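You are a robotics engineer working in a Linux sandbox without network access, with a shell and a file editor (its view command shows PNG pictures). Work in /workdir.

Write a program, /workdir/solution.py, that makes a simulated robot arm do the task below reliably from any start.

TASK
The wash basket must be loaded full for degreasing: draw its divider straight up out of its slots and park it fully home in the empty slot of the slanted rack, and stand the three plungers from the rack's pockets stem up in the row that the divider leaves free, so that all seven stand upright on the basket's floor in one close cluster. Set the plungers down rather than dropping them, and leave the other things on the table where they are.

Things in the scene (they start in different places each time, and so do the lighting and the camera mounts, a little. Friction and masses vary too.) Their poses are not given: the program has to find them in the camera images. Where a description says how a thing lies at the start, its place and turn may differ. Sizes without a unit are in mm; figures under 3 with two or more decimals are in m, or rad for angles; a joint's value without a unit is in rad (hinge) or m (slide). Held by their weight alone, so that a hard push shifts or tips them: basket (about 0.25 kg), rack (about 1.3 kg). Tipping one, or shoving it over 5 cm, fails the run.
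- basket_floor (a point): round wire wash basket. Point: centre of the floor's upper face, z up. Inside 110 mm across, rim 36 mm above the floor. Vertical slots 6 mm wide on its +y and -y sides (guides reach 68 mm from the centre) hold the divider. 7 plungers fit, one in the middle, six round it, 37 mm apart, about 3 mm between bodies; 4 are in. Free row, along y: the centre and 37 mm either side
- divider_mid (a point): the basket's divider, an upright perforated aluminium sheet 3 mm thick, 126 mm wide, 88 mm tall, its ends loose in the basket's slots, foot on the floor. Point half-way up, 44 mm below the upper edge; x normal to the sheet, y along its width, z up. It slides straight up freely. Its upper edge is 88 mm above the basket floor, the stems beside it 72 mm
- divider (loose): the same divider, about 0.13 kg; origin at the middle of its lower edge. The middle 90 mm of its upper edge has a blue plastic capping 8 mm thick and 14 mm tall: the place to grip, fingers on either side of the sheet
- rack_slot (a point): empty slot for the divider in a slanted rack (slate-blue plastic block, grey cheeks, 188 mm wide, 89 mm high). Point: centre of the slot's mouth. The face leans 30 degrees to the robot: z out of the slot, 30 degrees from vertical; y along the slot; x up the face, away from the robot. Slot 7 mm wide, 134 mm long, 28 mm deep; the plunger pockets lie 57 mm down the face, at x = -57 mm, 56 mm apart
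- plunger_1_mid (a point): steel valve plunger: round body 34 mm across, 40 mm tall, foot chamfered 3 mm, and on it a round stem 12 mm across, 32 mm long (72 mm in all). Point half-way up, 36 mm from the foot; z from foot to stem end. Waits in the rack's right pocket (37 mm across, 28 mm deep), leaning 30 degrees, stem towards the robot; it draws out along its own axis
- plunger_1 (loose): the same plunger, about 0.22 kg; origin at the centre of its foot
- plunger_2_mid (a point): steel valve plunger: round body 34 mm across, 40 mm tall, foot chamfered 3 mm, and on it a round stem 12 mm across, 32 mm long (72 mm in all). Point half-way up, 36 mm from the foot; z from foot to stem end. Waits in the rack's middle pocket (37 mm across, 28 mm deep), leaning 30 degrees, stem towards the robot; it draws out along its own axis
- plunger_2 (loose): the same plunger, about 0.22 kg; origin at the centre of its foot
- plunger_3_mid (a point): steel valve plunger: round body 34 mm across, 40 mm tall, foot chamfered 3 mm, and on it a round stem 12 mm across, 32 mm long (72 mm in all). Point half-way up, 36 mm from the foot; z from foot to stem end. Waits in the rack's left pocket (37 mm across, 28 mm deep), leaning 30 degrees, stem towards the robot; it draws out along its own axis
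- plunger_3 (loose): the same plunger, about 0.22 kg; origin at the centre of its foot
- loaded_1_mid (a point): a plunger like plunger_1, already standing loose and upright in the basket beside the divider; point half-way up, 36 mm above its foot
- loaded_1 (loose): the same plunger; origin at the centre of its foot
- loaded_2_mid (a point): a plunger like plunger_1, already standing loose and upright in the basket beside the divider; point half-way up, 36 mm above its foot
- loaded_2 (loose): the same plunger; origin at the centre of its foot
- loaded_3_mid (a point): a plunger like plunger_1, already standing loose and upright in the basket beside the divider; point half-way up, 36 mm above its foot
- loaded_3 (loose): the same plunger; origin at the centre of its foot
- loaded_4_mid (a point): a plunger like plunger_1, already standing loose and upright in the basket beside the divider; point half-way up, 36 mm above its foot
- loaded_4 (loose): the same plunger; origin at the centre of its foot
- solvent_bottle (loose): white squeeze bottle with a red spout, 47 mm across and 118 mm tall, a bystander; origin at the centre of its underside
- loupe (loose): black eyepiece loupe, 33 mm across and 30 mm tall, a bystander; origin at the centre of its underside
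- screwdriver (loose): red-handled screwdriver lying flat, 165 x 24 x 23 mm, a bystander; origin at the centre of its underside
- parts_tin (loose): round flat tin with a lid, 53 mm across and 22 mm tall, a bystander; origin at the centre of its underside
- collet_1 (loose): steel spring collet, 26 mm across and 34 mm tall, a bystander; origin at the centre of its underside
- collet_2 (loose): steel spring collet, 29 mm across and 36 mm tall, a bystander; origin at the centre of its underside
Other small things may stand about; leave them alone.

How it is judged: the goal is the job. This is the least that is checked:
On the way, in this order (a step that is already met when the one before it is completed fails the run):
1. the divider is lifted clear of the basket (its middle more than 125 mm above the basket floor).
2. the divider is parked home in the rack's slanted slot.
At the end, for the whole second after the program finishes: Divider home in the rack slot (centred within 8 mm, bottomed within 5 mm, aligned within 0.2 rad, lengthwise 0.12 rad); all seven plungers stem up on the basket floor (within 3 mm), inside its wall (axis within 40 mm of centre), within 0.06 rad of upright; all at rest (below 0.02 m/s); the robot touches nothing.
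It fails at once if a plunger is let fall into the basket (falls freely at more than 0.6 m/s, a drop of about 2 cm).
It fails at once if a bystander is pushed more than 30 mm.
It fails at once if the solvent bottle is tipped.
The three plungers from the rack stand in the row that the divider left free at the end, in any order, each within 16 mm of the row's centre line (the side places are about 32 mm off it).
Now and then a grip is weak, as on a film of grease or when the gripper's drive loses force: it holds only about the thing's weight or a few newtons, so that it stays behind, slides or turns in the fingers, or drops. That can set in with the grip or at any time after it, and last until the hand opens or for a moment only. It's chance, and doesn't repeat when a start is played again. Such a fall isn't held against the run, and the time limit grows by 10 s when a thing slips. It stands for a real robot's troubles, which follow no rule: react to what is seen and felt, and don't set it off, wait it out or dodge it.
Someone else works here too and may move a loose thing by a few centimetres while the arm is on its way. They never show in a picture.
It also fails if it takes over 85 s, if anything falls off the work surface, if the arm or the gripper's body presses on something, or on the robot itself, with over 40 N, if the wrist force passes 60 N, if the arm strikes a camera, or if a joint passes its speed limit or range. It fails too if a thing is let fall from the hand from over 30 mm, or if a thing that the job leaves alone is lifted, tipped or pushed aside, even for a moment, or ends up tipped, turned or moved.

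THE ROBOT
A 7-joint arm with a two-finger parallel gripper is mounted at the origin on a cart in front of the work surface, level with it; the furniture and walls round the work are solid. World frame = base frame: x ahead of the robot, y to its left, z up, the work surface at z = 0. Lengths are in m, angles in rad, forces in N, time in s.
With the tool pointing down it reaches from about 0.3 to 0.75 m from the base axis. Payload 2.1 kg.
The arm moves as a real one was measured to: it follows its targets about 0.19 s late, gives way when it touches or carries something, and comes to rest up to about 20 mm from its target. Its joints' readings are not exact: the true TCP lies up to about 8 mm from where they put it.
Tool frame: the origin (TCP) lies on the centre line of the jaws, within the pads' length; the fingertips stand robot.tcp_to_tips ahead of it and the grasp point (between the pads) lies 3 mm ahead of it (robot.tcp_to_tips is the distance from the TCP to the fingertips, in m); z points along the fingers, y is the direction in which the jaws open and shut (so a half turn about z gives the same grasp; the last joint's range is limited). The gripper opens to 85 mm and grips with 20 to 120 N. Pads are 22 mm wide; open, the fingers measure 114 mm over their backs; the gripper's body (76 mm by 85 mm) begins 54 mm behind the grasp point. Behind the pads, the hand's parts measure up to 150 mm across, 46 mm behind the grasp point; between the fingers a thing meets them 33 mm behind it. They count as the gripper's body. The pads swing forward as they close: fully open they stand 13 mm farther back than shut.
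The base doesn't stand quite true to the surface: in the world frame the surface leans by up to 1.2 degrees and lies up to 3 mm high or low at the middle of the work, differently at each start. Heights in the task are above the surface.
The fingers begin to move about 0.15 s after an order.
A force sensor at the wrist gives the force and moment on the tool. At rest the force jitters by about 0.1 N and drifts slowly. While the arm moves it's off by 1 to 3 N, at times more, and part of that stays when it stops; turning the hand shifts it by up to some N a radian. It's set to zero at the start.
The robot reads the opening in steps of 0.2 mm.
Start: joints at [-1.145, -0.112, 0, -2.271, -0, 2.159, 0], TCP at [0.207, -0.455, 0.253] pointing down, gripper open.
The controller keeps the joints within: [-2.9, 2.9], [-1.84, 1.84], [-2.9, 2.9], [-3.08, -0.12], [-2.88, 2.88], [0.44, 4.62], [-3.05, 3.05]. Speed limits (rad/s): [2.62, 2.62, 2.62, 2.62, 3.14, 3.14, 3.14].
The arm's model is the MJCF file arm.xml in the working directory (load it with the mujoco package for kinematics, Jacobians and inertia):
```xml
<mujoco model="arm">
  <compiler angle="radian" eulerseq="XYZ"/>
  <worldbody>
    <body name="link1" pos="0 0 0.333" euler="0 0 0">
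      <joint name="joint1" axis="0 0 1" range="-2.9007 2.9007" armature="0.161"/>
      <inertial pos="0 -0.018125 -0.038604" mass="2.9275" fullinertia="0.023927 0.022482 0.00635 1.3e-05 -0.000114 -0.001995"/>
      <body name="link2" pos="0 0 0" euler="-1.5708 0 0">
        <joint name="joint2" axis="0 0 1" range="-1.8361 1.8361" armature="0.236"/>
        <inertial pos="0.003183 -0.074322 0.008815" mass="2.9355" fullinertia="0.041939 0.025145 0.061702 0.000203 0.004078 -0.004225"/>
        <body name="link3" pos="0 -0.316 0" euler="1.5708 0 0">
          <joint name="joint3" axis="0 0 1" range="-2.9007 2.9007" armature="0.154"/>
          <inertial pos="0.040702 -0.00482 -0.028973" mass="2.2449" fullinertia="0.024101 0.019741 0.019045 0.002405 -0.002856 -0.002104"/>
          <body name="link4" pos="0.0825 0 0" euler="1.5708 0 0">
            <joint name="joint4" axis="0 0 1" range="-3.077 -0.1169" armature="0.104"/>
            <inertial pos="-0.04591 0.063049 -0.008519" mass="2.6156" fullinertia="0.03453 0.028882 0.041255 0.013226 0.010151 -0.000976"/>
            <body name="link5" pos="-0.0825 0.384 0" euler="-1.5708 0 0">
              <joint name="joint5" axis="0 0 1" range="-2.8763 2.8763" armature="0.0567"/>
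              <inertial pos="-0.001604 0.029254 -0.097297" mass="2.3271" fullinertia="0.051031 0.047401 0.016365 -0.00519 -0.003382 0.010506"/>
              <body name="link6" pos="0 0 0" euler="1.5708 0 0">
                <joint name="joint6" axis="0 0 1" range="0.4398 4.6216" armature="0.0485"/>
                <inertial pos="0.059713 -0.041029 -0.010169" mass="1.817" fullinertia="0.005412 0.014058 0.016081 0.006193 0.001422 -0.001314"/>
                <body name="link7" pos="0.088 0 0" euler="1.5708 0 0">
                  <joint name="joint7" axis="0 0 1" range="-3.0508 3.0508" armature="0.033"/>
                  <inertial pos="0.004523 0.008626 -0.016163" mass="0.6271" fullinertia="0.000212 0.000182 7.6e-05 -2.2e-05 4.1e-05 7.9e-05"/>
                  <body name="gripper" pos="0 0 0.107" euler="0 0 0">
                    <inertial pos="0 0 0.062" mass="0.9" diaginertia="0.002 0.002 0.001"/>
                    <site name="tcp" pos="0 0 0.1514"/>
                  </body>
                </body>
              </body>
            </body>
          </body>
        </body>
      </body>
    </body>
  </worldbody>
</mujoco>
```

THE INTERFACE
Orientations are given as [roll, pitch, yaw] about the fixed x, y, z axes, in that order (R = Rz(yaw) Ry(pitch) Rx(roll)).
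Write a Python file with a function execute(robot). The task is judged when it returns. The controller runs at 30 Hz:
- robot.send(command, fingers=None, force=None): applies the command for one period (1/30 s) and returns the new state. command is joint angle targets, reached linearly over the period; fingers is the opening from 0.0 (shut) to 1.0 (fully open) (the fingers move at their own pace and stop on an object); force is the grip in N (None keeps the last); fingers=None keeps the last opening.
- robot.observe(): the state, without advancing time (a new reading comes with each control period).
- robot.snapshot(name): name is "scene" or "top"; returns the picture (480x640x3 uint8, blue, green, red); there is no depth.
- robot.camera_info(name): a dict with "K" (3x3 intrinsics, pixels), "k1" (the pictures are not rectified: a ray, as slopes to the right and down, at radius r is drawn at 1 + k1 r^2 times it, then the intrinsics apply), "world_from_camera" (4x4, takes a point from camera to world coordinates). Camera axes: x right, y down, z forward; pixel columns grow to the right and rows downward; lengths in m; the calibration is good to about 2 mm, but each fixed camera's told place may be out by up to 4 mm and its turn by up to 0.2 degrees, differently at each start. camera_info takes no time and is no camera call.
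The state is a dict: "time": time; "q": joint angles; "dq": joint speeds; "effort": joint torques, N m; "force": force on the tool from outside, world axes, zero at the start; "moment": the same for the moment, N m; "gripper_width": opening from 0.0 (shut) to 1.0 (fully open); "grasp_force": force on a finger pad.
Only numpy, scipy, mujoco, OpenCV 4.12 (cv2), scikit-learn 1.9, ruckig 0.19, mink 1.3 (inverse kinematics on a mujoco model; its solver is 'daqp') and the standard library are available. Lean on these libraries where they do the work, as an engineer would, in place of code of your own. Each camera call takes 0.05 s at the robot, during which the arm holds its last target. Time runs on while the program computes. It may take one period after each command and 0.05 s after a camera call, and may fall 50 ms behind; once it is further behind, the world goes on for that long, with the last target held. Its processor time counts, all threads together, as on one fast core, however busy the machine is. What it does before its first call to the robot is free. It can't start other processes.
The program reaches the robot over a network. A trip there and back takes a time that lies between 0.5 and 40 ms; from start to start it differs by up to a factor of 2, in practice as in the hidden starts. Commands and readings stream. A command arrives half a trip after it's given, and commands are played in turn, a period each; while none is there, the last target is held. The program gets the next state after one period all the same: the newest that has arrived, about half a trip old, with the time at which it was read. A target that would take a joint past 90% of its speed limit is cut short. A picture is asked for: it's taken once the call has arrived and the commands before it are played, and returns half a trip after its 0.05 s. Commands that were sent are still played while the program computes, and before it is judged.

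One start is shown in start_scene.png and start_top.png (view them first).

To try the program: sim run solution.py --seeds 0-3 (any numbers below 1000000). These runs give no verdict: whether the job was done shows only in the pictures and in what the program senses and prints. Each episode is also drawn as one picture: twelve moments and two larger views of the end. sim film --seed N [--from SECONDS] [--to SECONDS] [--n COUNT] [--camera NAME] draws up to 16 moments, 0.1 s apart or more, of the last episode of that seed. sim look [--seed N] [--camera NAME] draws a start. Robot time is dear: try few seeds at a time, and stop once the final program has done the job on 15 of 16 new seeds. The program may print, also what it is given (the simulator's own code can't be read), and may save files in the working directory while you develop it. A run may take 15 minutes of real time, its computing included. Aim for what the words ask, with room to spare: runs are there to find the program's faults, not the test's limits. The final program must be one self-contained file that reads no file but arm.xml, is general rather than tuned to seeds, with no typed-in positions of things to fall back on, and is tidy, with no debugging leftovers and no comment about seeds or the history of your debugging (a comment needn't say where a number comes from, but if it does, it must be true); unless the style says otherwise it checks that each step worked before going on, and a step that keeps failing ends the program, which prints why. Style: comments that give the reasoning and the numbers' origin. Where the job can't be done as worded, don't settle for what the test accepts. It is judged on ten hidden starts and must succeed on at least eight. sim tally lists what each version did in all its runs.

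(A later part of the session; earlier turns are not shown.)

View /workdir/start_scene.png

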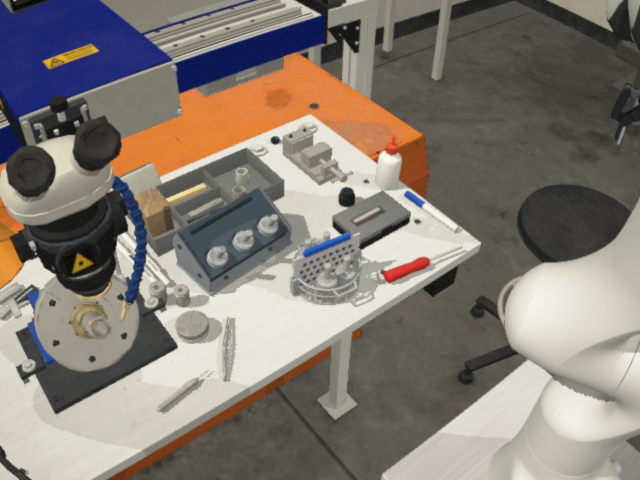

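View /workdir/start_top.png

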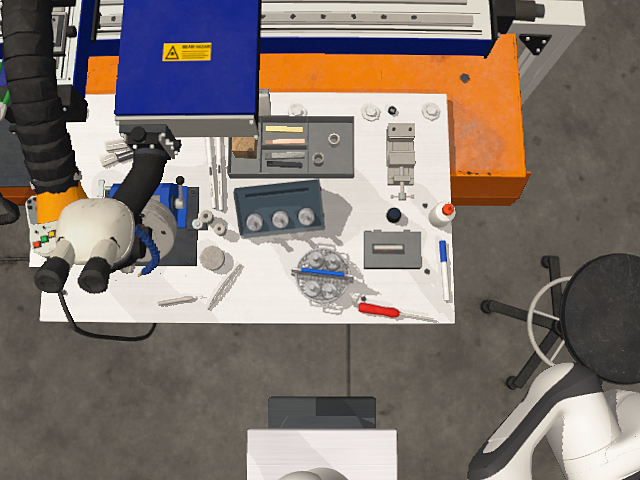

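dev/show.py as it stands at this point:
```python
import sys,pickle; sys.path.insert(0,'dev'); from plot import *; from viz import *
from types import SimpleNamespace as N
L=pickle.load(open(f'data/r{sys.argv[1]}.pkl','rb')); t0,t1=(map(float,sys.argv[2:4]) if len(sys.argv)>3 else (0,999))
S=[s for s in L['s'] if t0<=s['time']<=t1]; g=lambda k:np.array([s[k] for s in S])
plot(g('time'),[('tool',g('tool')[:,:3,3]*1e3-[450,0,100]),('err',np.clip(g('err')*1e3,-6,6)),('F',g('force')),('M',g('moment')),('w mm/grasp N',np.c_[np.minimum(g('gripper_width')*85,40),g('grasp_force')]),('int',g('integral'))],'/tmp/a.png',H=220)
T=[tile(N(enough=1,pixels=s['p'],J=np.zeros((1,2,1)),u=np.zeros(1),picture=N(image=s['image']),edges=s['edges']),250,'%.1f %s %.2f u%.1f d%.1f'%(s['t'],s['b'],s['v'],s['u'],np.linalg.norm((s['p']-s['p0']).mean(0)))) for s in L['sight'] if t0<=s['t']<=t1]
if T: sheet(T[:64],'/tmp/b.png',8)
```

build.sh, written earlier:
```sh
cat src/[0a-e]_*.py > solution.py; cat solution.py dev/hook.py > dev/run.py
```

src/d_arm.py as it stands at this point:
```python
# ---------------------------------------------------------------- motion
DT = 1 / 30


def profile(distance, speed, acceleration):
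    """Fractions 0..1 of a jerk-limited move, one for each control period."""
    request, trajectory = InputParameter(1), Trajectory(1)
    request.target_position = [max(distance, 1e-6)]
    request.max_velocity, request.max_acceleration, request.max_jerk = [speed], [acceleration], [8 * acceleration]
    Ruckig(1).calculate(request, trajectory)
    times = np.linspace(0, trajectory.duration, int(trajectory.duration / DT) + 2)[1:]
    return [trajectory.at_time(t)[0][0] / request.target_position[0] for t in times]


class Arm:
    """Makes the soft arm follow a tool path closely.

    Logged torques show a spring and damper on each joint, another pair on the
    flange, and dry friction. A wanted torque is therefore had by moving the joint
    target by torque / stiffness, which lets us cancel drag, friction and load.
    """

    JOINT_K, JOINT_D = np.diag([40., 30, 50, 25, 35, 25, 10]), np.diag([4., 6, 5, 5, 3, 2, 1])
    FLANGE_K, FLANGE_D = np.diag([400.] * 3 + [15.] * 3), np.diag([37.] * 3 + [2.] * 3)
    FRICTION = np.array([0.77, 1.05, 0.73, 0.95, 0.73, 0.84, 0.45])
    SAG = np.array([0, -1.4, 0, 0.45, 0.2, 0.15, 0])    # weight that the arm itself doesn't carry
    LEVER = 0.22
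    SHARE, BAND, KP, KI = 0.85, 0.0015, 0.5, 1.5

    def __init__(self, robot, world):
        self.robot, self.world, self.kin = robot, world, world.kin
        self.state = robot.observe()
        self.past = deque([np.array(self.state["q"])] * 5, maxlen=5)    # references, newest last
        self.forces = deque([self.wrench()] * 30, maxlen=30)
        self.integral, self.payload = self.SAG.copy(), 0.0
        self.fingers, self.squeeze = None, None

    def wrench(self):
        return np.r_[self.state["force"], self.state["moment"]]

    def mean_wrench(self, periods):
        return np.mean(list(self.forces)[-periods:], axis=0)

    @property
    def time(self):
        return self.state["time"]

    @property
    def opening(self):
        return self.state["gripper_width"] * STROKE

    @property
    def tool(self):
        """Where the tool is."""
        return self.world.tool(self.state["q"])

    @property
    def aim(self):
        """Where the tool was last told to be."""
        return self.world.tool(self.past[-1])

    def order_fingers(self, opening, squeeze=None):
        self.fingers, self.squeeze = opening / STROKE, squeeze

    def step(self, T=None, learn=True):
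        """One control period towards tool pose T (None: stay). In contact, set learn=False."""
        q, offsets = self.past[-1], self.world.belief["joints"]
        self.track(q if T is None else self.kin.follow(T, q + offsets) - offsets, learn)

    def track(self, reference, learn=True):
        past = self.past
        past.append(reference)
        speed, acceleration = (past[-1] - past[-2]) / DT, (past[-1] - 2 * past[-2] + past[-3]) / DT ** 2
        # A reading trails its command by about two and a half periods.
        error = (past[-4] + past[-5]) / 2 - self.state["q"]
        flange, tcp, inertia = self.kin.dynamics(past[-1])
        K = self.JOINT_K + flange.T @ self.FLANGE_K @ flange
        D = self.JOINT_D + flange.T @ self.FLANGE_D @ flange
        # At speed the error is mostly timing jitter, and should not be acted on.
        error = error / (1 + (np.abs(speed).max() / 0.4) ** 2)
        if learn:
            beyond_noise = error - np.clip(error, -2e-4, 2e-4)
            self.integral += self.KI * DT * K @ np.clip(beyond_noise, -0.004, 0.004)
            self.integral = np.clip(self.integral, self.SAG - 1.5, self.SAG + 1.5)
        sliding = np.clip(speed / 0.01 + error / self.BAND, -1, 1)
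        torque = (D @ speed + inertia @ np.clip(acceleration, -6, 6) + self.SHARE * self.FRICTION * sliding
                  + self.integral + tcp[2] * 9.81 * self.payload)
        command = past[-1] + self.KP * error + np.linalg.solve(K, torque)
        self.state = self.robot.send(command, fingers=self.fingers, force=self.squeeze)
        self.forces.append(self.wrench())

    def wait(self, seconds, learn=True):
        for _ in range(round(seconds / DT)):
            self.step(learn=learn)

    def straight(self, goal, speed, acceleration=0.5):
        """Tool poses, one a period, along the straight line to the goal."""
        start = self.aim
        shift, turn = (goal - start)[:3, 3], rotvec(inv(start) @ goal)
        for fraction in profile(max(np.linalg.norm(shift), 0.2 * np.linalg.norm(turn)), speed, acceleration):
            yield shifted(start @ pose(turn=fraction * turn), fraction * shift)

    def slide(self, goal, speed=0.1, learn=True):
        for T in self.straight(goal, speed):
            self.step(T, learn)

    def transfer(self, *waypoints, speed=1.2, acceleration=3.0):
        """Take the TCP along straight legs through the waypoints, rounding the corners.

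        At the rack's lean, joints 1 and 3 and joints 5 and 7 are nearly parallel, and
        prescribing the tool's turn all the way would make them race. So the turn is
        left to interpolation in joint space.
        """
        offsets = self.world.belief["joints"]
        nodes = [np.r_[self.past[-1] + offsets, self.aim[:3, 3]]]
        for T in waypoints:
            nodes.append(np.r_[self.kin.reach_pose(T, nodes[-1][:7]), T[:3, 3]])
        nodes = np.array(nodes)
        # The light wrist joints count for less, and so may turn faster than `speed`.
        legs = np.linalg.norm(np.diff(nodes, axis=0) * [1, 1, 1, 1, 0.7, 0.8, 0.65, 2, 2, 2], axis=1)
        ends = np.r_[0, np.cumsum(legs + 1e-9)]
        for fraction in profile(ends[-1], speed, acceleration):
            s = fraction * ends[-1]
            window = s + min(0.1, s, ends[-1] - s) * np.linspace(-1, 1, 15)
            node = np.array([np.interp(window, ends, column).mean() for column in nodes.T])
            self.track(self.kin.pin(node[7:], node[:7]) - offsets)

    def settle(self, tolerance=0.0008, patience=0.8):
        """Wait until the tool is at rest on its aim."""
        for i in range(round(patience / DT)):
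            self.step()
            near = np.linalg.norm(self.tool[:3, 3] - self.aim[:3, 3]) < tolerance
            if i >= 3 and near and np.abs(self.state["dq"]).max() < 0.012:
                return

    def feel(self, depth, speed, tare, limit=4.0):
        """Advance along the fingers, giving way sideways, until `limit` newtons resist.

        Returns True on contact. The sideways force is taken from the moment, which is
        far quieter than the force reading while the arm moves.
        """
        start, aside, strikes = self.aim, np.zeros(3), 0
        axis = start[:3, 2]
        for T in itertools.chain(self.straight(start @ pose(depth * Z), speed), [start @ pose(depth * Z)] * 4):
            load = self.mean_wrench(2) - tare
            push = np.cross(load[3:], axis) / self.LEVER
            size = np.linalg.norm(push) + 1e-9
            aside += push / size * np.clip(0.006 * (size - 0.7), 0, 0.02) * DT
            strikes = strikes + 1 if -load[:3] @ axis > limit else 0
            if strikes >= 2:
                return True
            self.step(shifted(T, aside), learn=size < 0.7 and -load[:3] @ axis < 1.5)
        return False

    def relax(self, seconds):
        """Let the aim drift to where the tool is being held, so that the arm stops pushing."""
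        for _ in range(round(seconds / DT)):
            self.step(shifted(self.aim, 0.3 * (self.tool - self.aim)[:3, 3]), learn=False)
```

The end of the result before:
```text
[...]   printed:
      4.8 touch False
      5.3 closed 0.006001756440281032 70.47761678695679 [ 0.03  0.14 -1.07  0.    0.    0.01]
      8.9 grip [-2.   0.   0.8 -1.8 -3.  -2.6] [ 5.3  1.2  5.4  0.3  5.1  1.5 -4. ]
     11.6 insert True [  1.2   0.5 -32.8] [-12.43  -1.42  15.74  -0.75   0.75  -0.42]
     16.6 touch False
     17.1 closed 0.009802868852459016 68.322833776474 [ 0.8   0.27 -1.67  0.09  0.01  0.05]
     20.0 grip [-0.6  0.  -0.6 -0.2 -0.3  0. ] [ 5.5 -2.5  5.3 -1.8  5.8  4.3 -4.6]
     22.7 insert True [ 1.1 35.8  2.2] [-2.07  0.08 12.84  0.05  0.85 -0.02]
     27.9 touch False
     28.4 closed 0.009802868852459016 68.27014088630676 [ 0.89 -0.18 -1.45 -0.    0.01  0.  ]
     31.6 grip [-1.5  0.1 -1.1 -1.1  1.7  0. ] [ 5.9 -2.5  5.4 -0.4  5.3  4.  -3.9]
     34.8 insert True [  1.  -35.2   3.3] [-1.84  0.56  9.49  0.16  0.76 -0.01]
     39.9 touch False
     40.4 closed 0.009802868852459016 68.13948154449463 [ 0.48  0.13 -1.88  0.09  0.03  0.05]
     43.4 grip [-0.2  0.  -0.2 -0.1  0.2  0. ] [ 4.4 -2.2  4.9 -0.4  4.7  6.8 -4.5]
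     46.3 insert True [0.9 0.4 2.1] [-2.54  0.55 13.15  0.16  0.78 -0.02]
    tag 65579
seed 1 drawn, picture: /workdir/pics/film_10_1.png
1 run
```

```bash
cd /workdir; python dev/show.py 65579
```

View /workdir/pics/film_10_1.png

View /tmp/a.png

View /tmp/b.png

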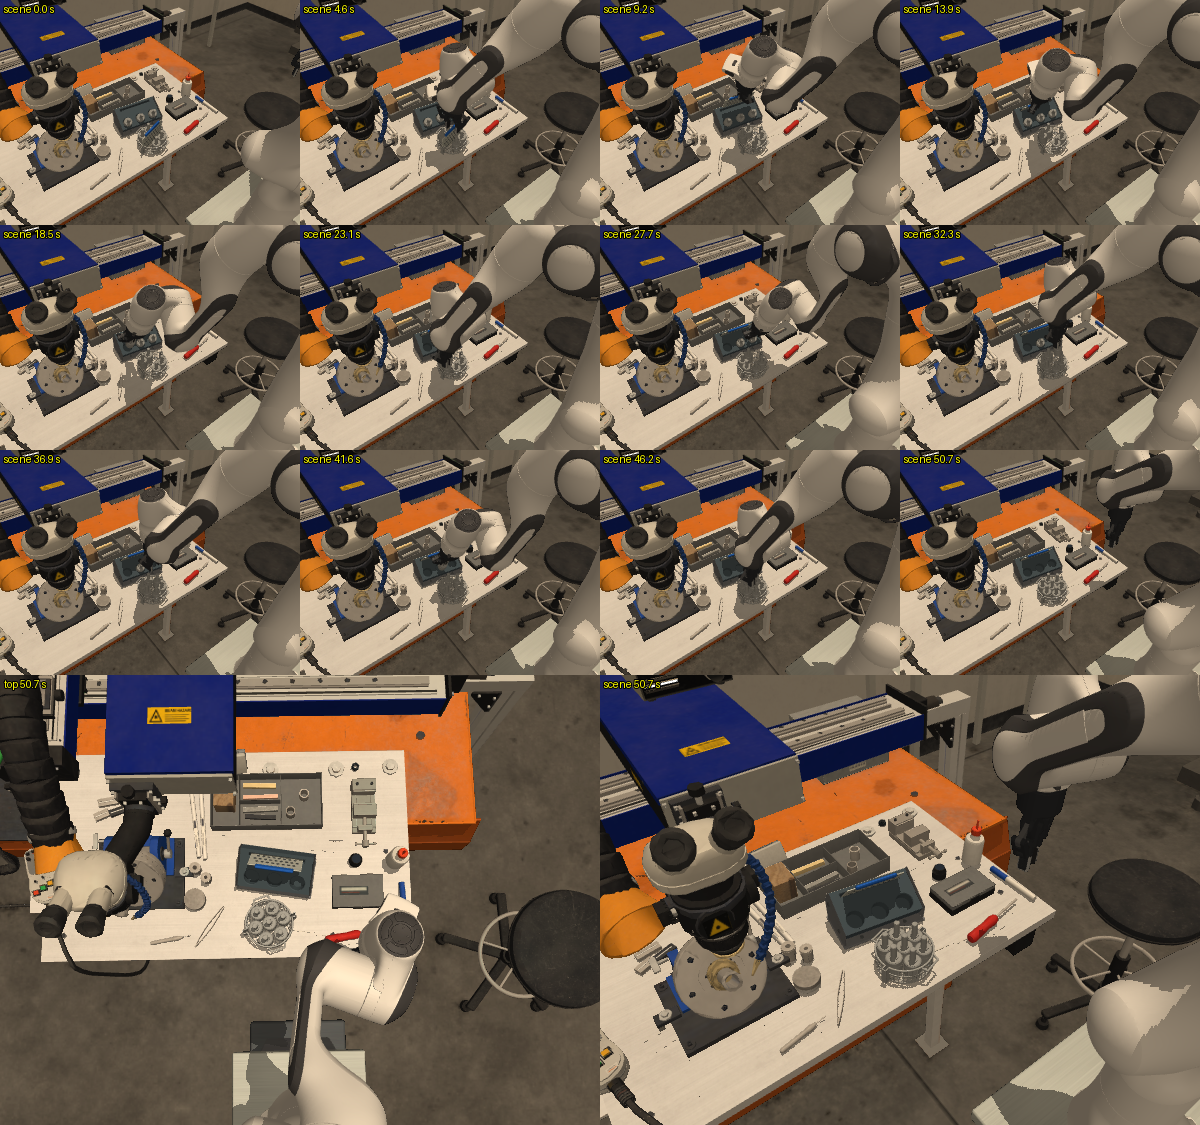

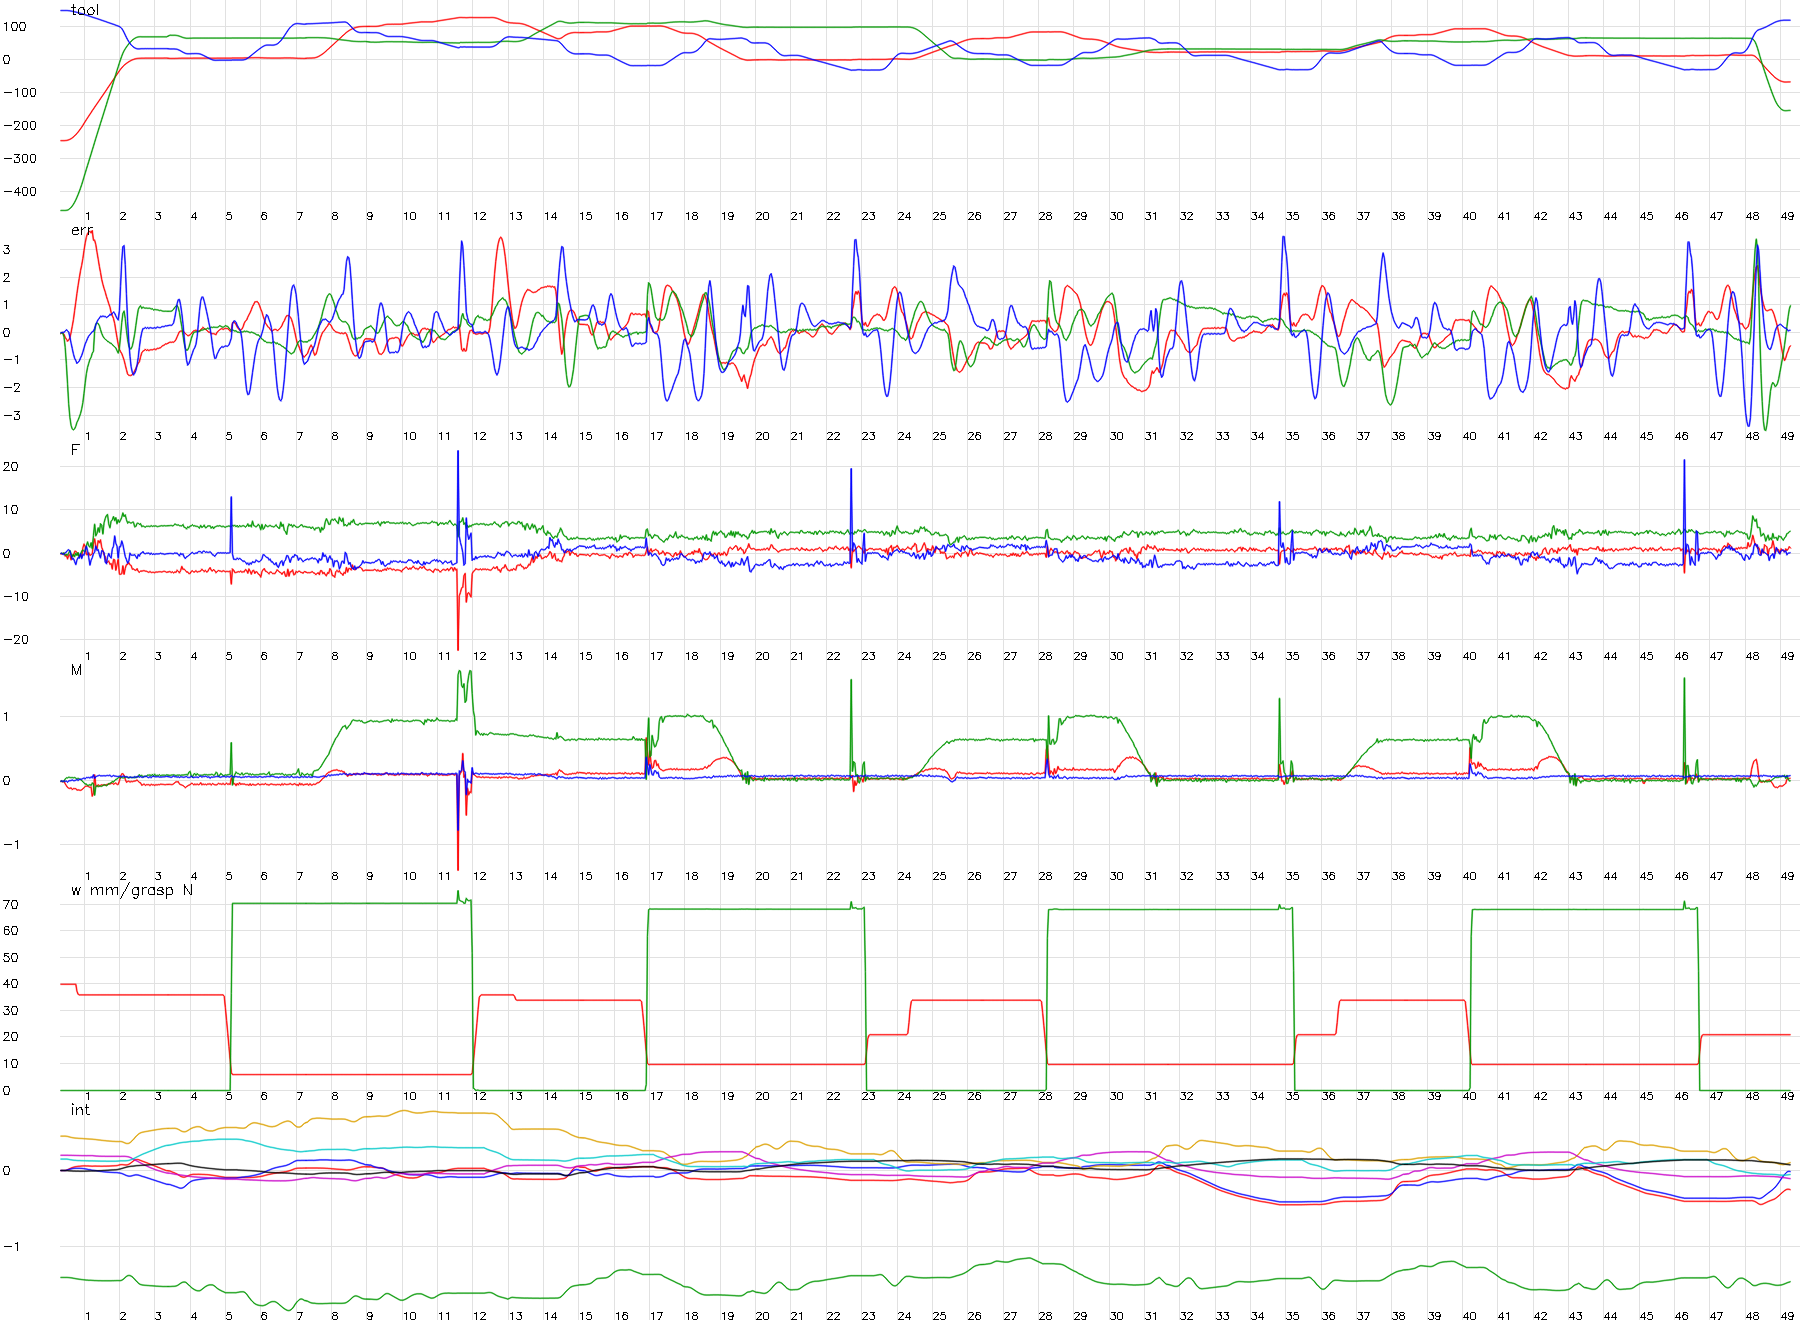

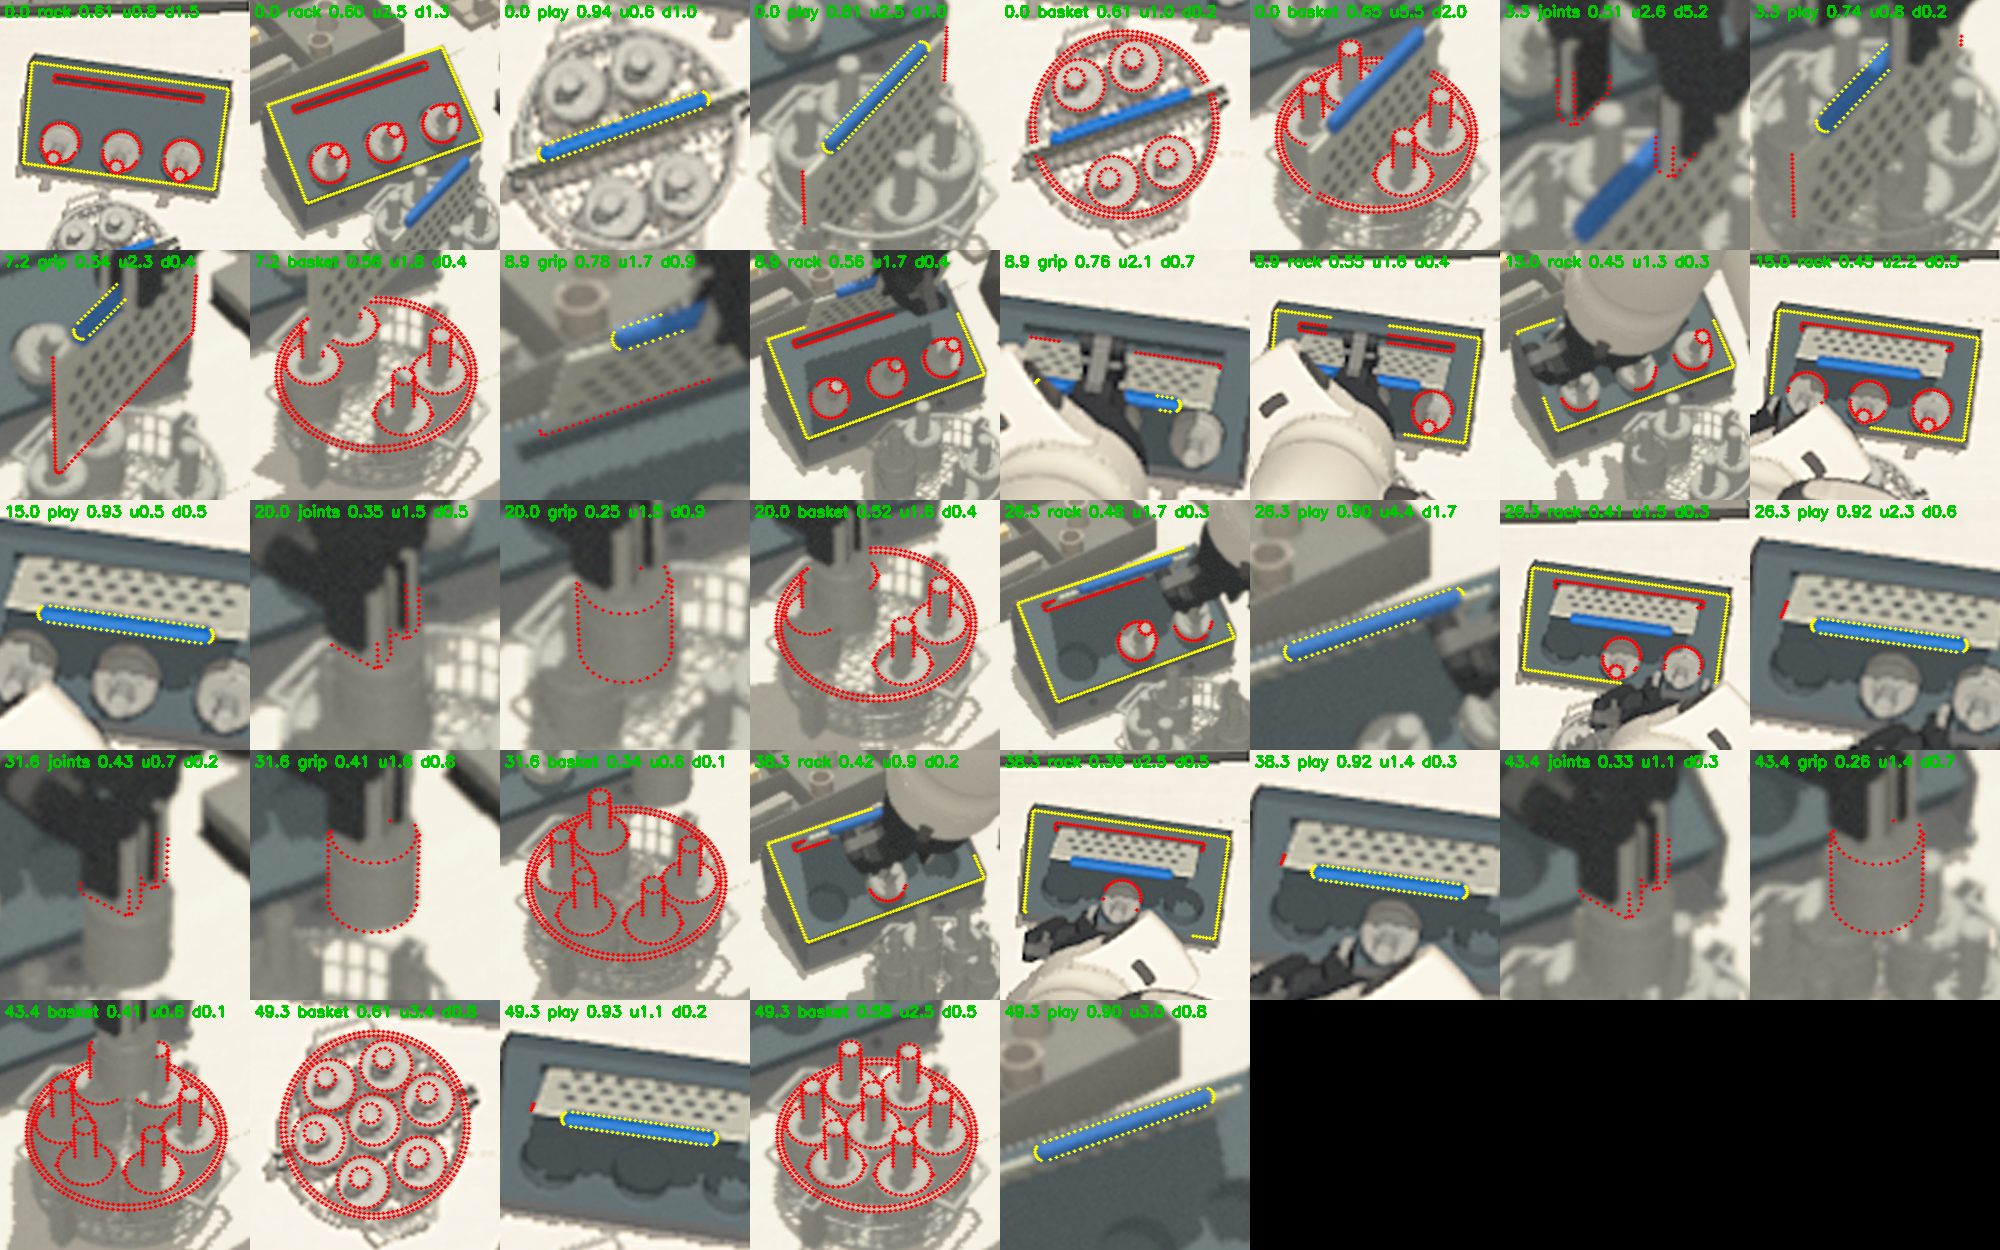

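```bash
cd /workdir; sed -i 's/LEVER = 0.22/LEVER = 0.3/' src/d_arm.py; sh dev/build.sh; sim run dev/run.py --seeds 2-7
```

```text
seed 2: ran (50.56 s, 0.3 s of it while the program computed)
  peaks (forces smoothed over 0.04 s; joint_speed as a share of its limit): {'wrist_N': 8.74, 'joint_speed': 0.55}
  printed:
      4.8 touch False
      5.3 closed 0.006201814988290399 68.80532383918762 [-0.22 -0.04 -1.28  0.01  0.02 -0.01]
      9.2 grip [ 0.5  0.2 -3.6 -1.9 -0.5  1.8] [ 2.   4.8  3.   0.8 -0.7  2.4  3.4]
     12.4 insert True [  1.6  -0.1 -31.6] [-9.08 -0.77 12.63  0.    0.54  0.08]
     18.1 touch False
     18.6 closed 0.009802868852459016 68.23232889175415 [-0.79  0.02  0.68 -0.07  0.07 -0.03]
     21.6 grip [-2.2 -0.1  0.4  1.1  0.2 -0. ] [2.6 1.6 3.3 0.3 0.9 3.  2.1]
     24.4 insert True [ 1.9 36.1  1.9] [-1.21 -0.32  6.78 -0.11  0.38  0.01]
     29.7 touch False
     30.2 closed 0.009802868852459016 68.34566116333008 [-1.02  0.27  0.71  0.07  0.07  0.02]
     33.3 grip [-0.3 -0.2  0.2  0.8 10.2  0. ] [ 2.6  2.   3.1 -0.8  0.5  5.7  2.4]
     35.9 insert True [  0.8 -35.5   1.3] [-2.81 -0.66 12.92 -0.14  0.9   0.02]
     40.3 touch False
     40.8 closed 0.009802868852459016 68.33104491233826 [-1.52 -0.3   1.42 -0.07  0.25 -0.02]
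     43.3 grip [-1.1 -0.1  0.4  0.9  4.2 -0. ] [ 2.3  1.4  3.  -1.4  1.1  7.   2.1]
     46.1 insert True [1.8 0.5 2.5] [-1.16 -0.66  6.74 -0.11  0.37  0.  ]
    tag 34860
seed 3: ran (50.73 s, 0.23 s of it while the program computed)
  peaks (forces smoothed over 0.04 s; joint_speed as a share of its limit): {'wrist_N': 9.11, 'joint_speed': 0.5}
  printed:
      4.6 touch False
      5.1 closed 0.006001756440281032 70.54535865783691 [-0.37  0.02 -1.09 -0.01  0.06 -0.  ]
      8.5 grip [-0.9  0.1 -2.7  0.8  1.  -0. ] [-1.9  3.4  0.1  2.5 -3.8  2.8 -0.4]
     11.1 insert True [  1.6   0.  -32.6] [-9.03 -0.35 11.7   0.09  0.48  0.08]
     16.1 touch False
     16.6 closed 0.009802868852459016 68.3518660068512 [ 0.75  0.61 -0.12  0.04 -0.16  0.01]
     19.7 grip [ 0.2 -0.  -0.8  0.1  0.6 -0. ] [-1.1  0.5  1.1  0.3 -2.8  7.5 -0.1]
     22.9 insert True [ 1.1 35.3  4.6] [-2.89 -0.42 13.75 -0.1   0.79  0.  ]
     28.0 touch False
     28.5 closed 0.009802868852459016 68.49262118339539 [-1.35  0.81  1.54  0.18  0.09  0.09]
     31.5 grip [-1.2 -0.1 -0.1  0.6 -2.6 -0. ] [-0.8 -0.2  4.1 -0.7 -1.4  8.7  0.8]
     34.2 insert True [  1.1 -36.    1.4] [-1.2  -0.64  9.41 -0.13  0.65  0.01]
     39.3 touch False
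     39.8 closed 0.009802868852459016 68.24761033058167 [-1.46  0.52  0.84  0.07  0.17  0.05]
     42.9 grip [-0.3 -0.  -0.5  0.8  2.4 -0. ] [-0.6 -0.2  4.2 -0.2 -1.4  9.1  0.8]
     46.3 insert True [ 0.8 -0.6  1.4] [-2.600e+00 -7.700e-01  1.223e+01 -1.900e-01  7.800e-01  1.000e-02]
    tag 63422
seed 4: ran (51.62 s, 0.39 s of it while the program computed)
  peaks (forces smoothed over 0.04 s; joint_speed as a share of its limit): {'wrist_N': 7.84, 'joint_speed': 0.55}
  printed:
      4.8 touch False
      5.3 closed 0.006201814988290399 69.84891772270203 [-0.08  0.07 -0.82  0.02  0.09  0.02]
      9.4 grip [ 0.8  0.  -4.4  0.  -2.   1.1] [ 0.5  6.7  1.6 -0.5 -0.8  2.6  1.9]
     11.9 insert True [  1.5  -0.1 -32.8] [-6.67 -1.59  9.93  0.02  0.36  0.06]
     17.4 touch False
     17.9 closed 0.009802868852459016 68.15123319625854 [ 0.27  0.54 -0.53  0.02  0.06  0.02]
     20.8 grip [-0.4 -0.2  0.4  0.8 -1.3 -0. ] [ 2.   4.   2.7 -2.5  1.5  8.9  1.6]
     23.6 insert True [ 1.4 36.3  2.3] [-1.57 -0.27  7.97 -0.08  0.56  0.  ]
     29.3 touch False
     29.8 closed 0.009802868852459016 68.30645084381104 [-2.34 -0.29  2.25 -0.02  0.28  0.02]
     33.3 grip [-0.1 -0.1 -0.3  0.2  1.6 -0. ] [ 2.6  5.2  2.5 -3.3  1.  12.7  2.3]
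     36.0 insert True [  1.  -34.5   2.3] [-2.090e+00 -1.300e-01  1.198e+01  4.000e-02  8.000e-01 -1.000e-02]
     40.9 touch False
     41.4 closed 0.010002927400468384 68.23736071586609 [-1.76 -0.85  2.24 -0.07  0.24 -0.01]
     44.3 grip [-0.2 -0.1 -0.  -0.2  0.3 -0. ] [ 2.1  5.9  3.  -3.3  0.8 15.4  2.2]
     47.2 insert True [1.4 0.7 1.4] [-1.6  -0.47  8.2  -0.11  0.59  0.  ]
    tag 17257
seed 5: ran (54.18 s, 0.28 s of it while the program computed)
  peaks (forces smoothed over 0.04 s; joint_speed as a share of its limit): {'wrist_N': 7.82, 'joint_speed': 0.76}
  printed:
      4.8 touch False
      5.3 closed 0.006201814988290399 70.54173231124878 [-0.18  0.05 -0.95 -0.01  0.06  0.02]
      8.7 grip [ 0.1  0.  -2.5 -3.2  1.7 -0.3] [ 0.8  2.6  2.5  2.5 -2.6  4.1 -1.9]
     11.3 insert True [  1.5   0.  -32.6] [-6.28 -0.14  8.16  0.07  0.39  0.05]
     17.3 touch False
     17.8 closed 0.009802868852459016 68.20705890655518 [-1.18 -0.14  0.58 -0.09  0.21 -0.04]
     22.1 grip [-0.2 -0.1 -0.6  0.2  3.4 -0. ] [ 2.1 -0.1  3.1  1.8 -0.5  6.9 -2.6]
     25.4 insert True [ 1.3 35.7  2.3] [-1.42  0.22  7.94 -0.09  0.52 -0.  ]
     32.6 touch False
     33.1 closed 0.009802868852459016 68.28853011131287 [-1.67  0.08  1.58  0.01  0.22  0.01]
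     36.2 grip [ 0.3 -0.  -1.2  0.  -1.5 -0. ] [-0.   0.3  5.6  3.1  0.   7.7 -2.6]
     39.0 insert True [  1.5 -35.8   2.6] [-1.23 -0.22  6.06 -0.11  0.4  -0.  ]
     43.6 touch False
     44.1 closed 0.009802868852459016 68.25945496559143 [-1.15 -0.39  1.16 -0.04  0.18 -0.02]
     46.9 grip [-0.6 -0.  -0.5  0.   4.7 -0. ] [ 0.   0.5  4.5  4.  -0.9  9.4 -2.8]
     49.6 insert True [ 1.2 -0.5  1.5] [-1.99  0.18  9.54 -0.05  0.63  0.01]
    tag 99655
seed 6: ran (51.05 s, 0.16 s of it while the program computed)
  peaks (forces smoothed over 0.04 s; joint_speed as a share of its limit): {'wrist_N': 9.59, 'joint_speed': 0.59}
  printed:
      4.8 touch False
      5.3 closed 0.006401873536299766 69.61294770240784 [-0.9  -0.56 -1.01 -0.06  0.17  0.02]
      8.9 grip [ 1.9  0.1 -2.5  0.7 -3.1  0.6] [ 1.4  2.4  1.7  1.4  2.3  2.3 -0.2]
     11.5 insert True [  1.3   0.4 -31.8] [-9.67 -1.04 13.65 -0.55  0.47 -0.36]
     16.6 touch False
     17.1 closed 0.009802868852459016 68.62540483474731 [-2.34 -0.65  3.08 -0.18  0.22 -0.11]
     19.9 grip [-3.4  0.   2.3 -0.2  1.6  0. ] [ 2.6 -0.9  1.4  0.2  3.5  3.5 -0.8]
     22.6 insert True [ 0.8 35.7  2.2] [-3.070e+00 -4.000e-01  1.313e+01 -1.700e-01  9.000e-01  1.000e-02]
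     27.7 touch False
     28.2 closed 0.009802868852459016 68.6353862285614 [-1.77 -0.77  2.77 -0.19  0.1  -0.11]
     31.3 grip [-2.5  0.1  0.9 -1.4  0.  -0. ] [ 2.7 -0.5  1.1  1.   2.7  4.3 -0.3]
     34.7 insert True [  1.6 -35.3   2.6] [-1.2   0.14  6.16 -0.02  0.42 -0.  ]
     39.7 touch False
     40.2 closed 0.009802868852459016 68.84365439414978 [-2.02 -0.21  2.55 -0.12  0.13 -0.08]
     43.1 grip [-2.6 -0.   2.  -0.3  3.4  0. ] [ 2.8 -1.1  0.1  0.5  2.6  5.4 -0.6]
     46.6 insert True [ 1.4 -0.   1.7] [-1.41 -0.29  6.69 -0.07  0.44  0.01]
    tag 80302
seed 7: ran (52.98 s, 0.29 s of it while the program computed)
  peaks (forces smoothed over 0.04 s; joint_speed as a share of its limit): {'wrist_N': 10.73, 'joint_speed': 0.54}
  printed:
      4.8 touch False
      5.3 closed 0.006201814988290399 69.54456925392151 [-0.62  0.07 -0.87  0.01  0.16  0.03]
      9.0 grip [-0.7 -0.1 -4.1 -0.6 -0.6  1.8] [ 0.8  6.5  2.   0.4 -0.3  1.8  3.1]
     11.6 insert True [  1.6  -0.3 -32.6] [-8.34 -0.04 10.97  0.54  0.41  0.37]
     16.9 touch False
     17.4 closed 0.009802868852459016 68.32545876502991 [-0.63 -0.2   0.73  0.04  0.06  0.02]
     20.9 grip [-0.2 -0.1 -0.3  0.8  0.1 -0. ] [ 1.3  3.   2.6 -1.3 -0.6  5.   3.6]
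     23.9 insert True [ 1.8 35.7  1.4] [-0.94 -0.75  5.49 -0.22  0.27  0.  ]
     29.2 touch False
     29.7 closed 0.009802868852459016 68.21906089782715 [-0.06 -0.14 -0.48 -0.04  0.13 -0.01]
     32.9 grip [-0.1 -0.1 -0.4 -0.5 -4.9  0. ] [ 1.6  3.2  2.1 -1.5 -1.6  5.9  4. ]
     36.3 insert True [  1.8 -35.5   1.7] [-1.25 -0.47  5.1  -0.13  0.33 -0.  ]
     41.5 touch False
     42.0 closed 0.009802868852459016 68.29742074012756 [-0.3   0.19  0.39  0.01  0.02  0.01]
     45.2 grip [ 0.5 -0.2 -0.4  0.7 -2.6 -0. ] [ 1.5  3.2  2.1 -1.7 -2.4  7.1  4.3]
     48.5 insert True [ 1.1 -0.1  1.5] [-1.62 -0.42  7.64 -0.18  0.57  0.01]
    tag 29112
seed 2 drawn, picture: /workdir/pics/film_16_2.png
seed 3 drawn, picture: /workdir/pics/film_16_3.png
seed 4 drawn, picture: /workdir/pics/film_16_4.png
seed 5 drawn, picture: /workdir/pics/film_16_5.png
seed 6 drawn, picture: /workdir/pics/film_16_6.png
seed 7 drawn, picture: /workdir/pics/film_16_7.png
6 run
```

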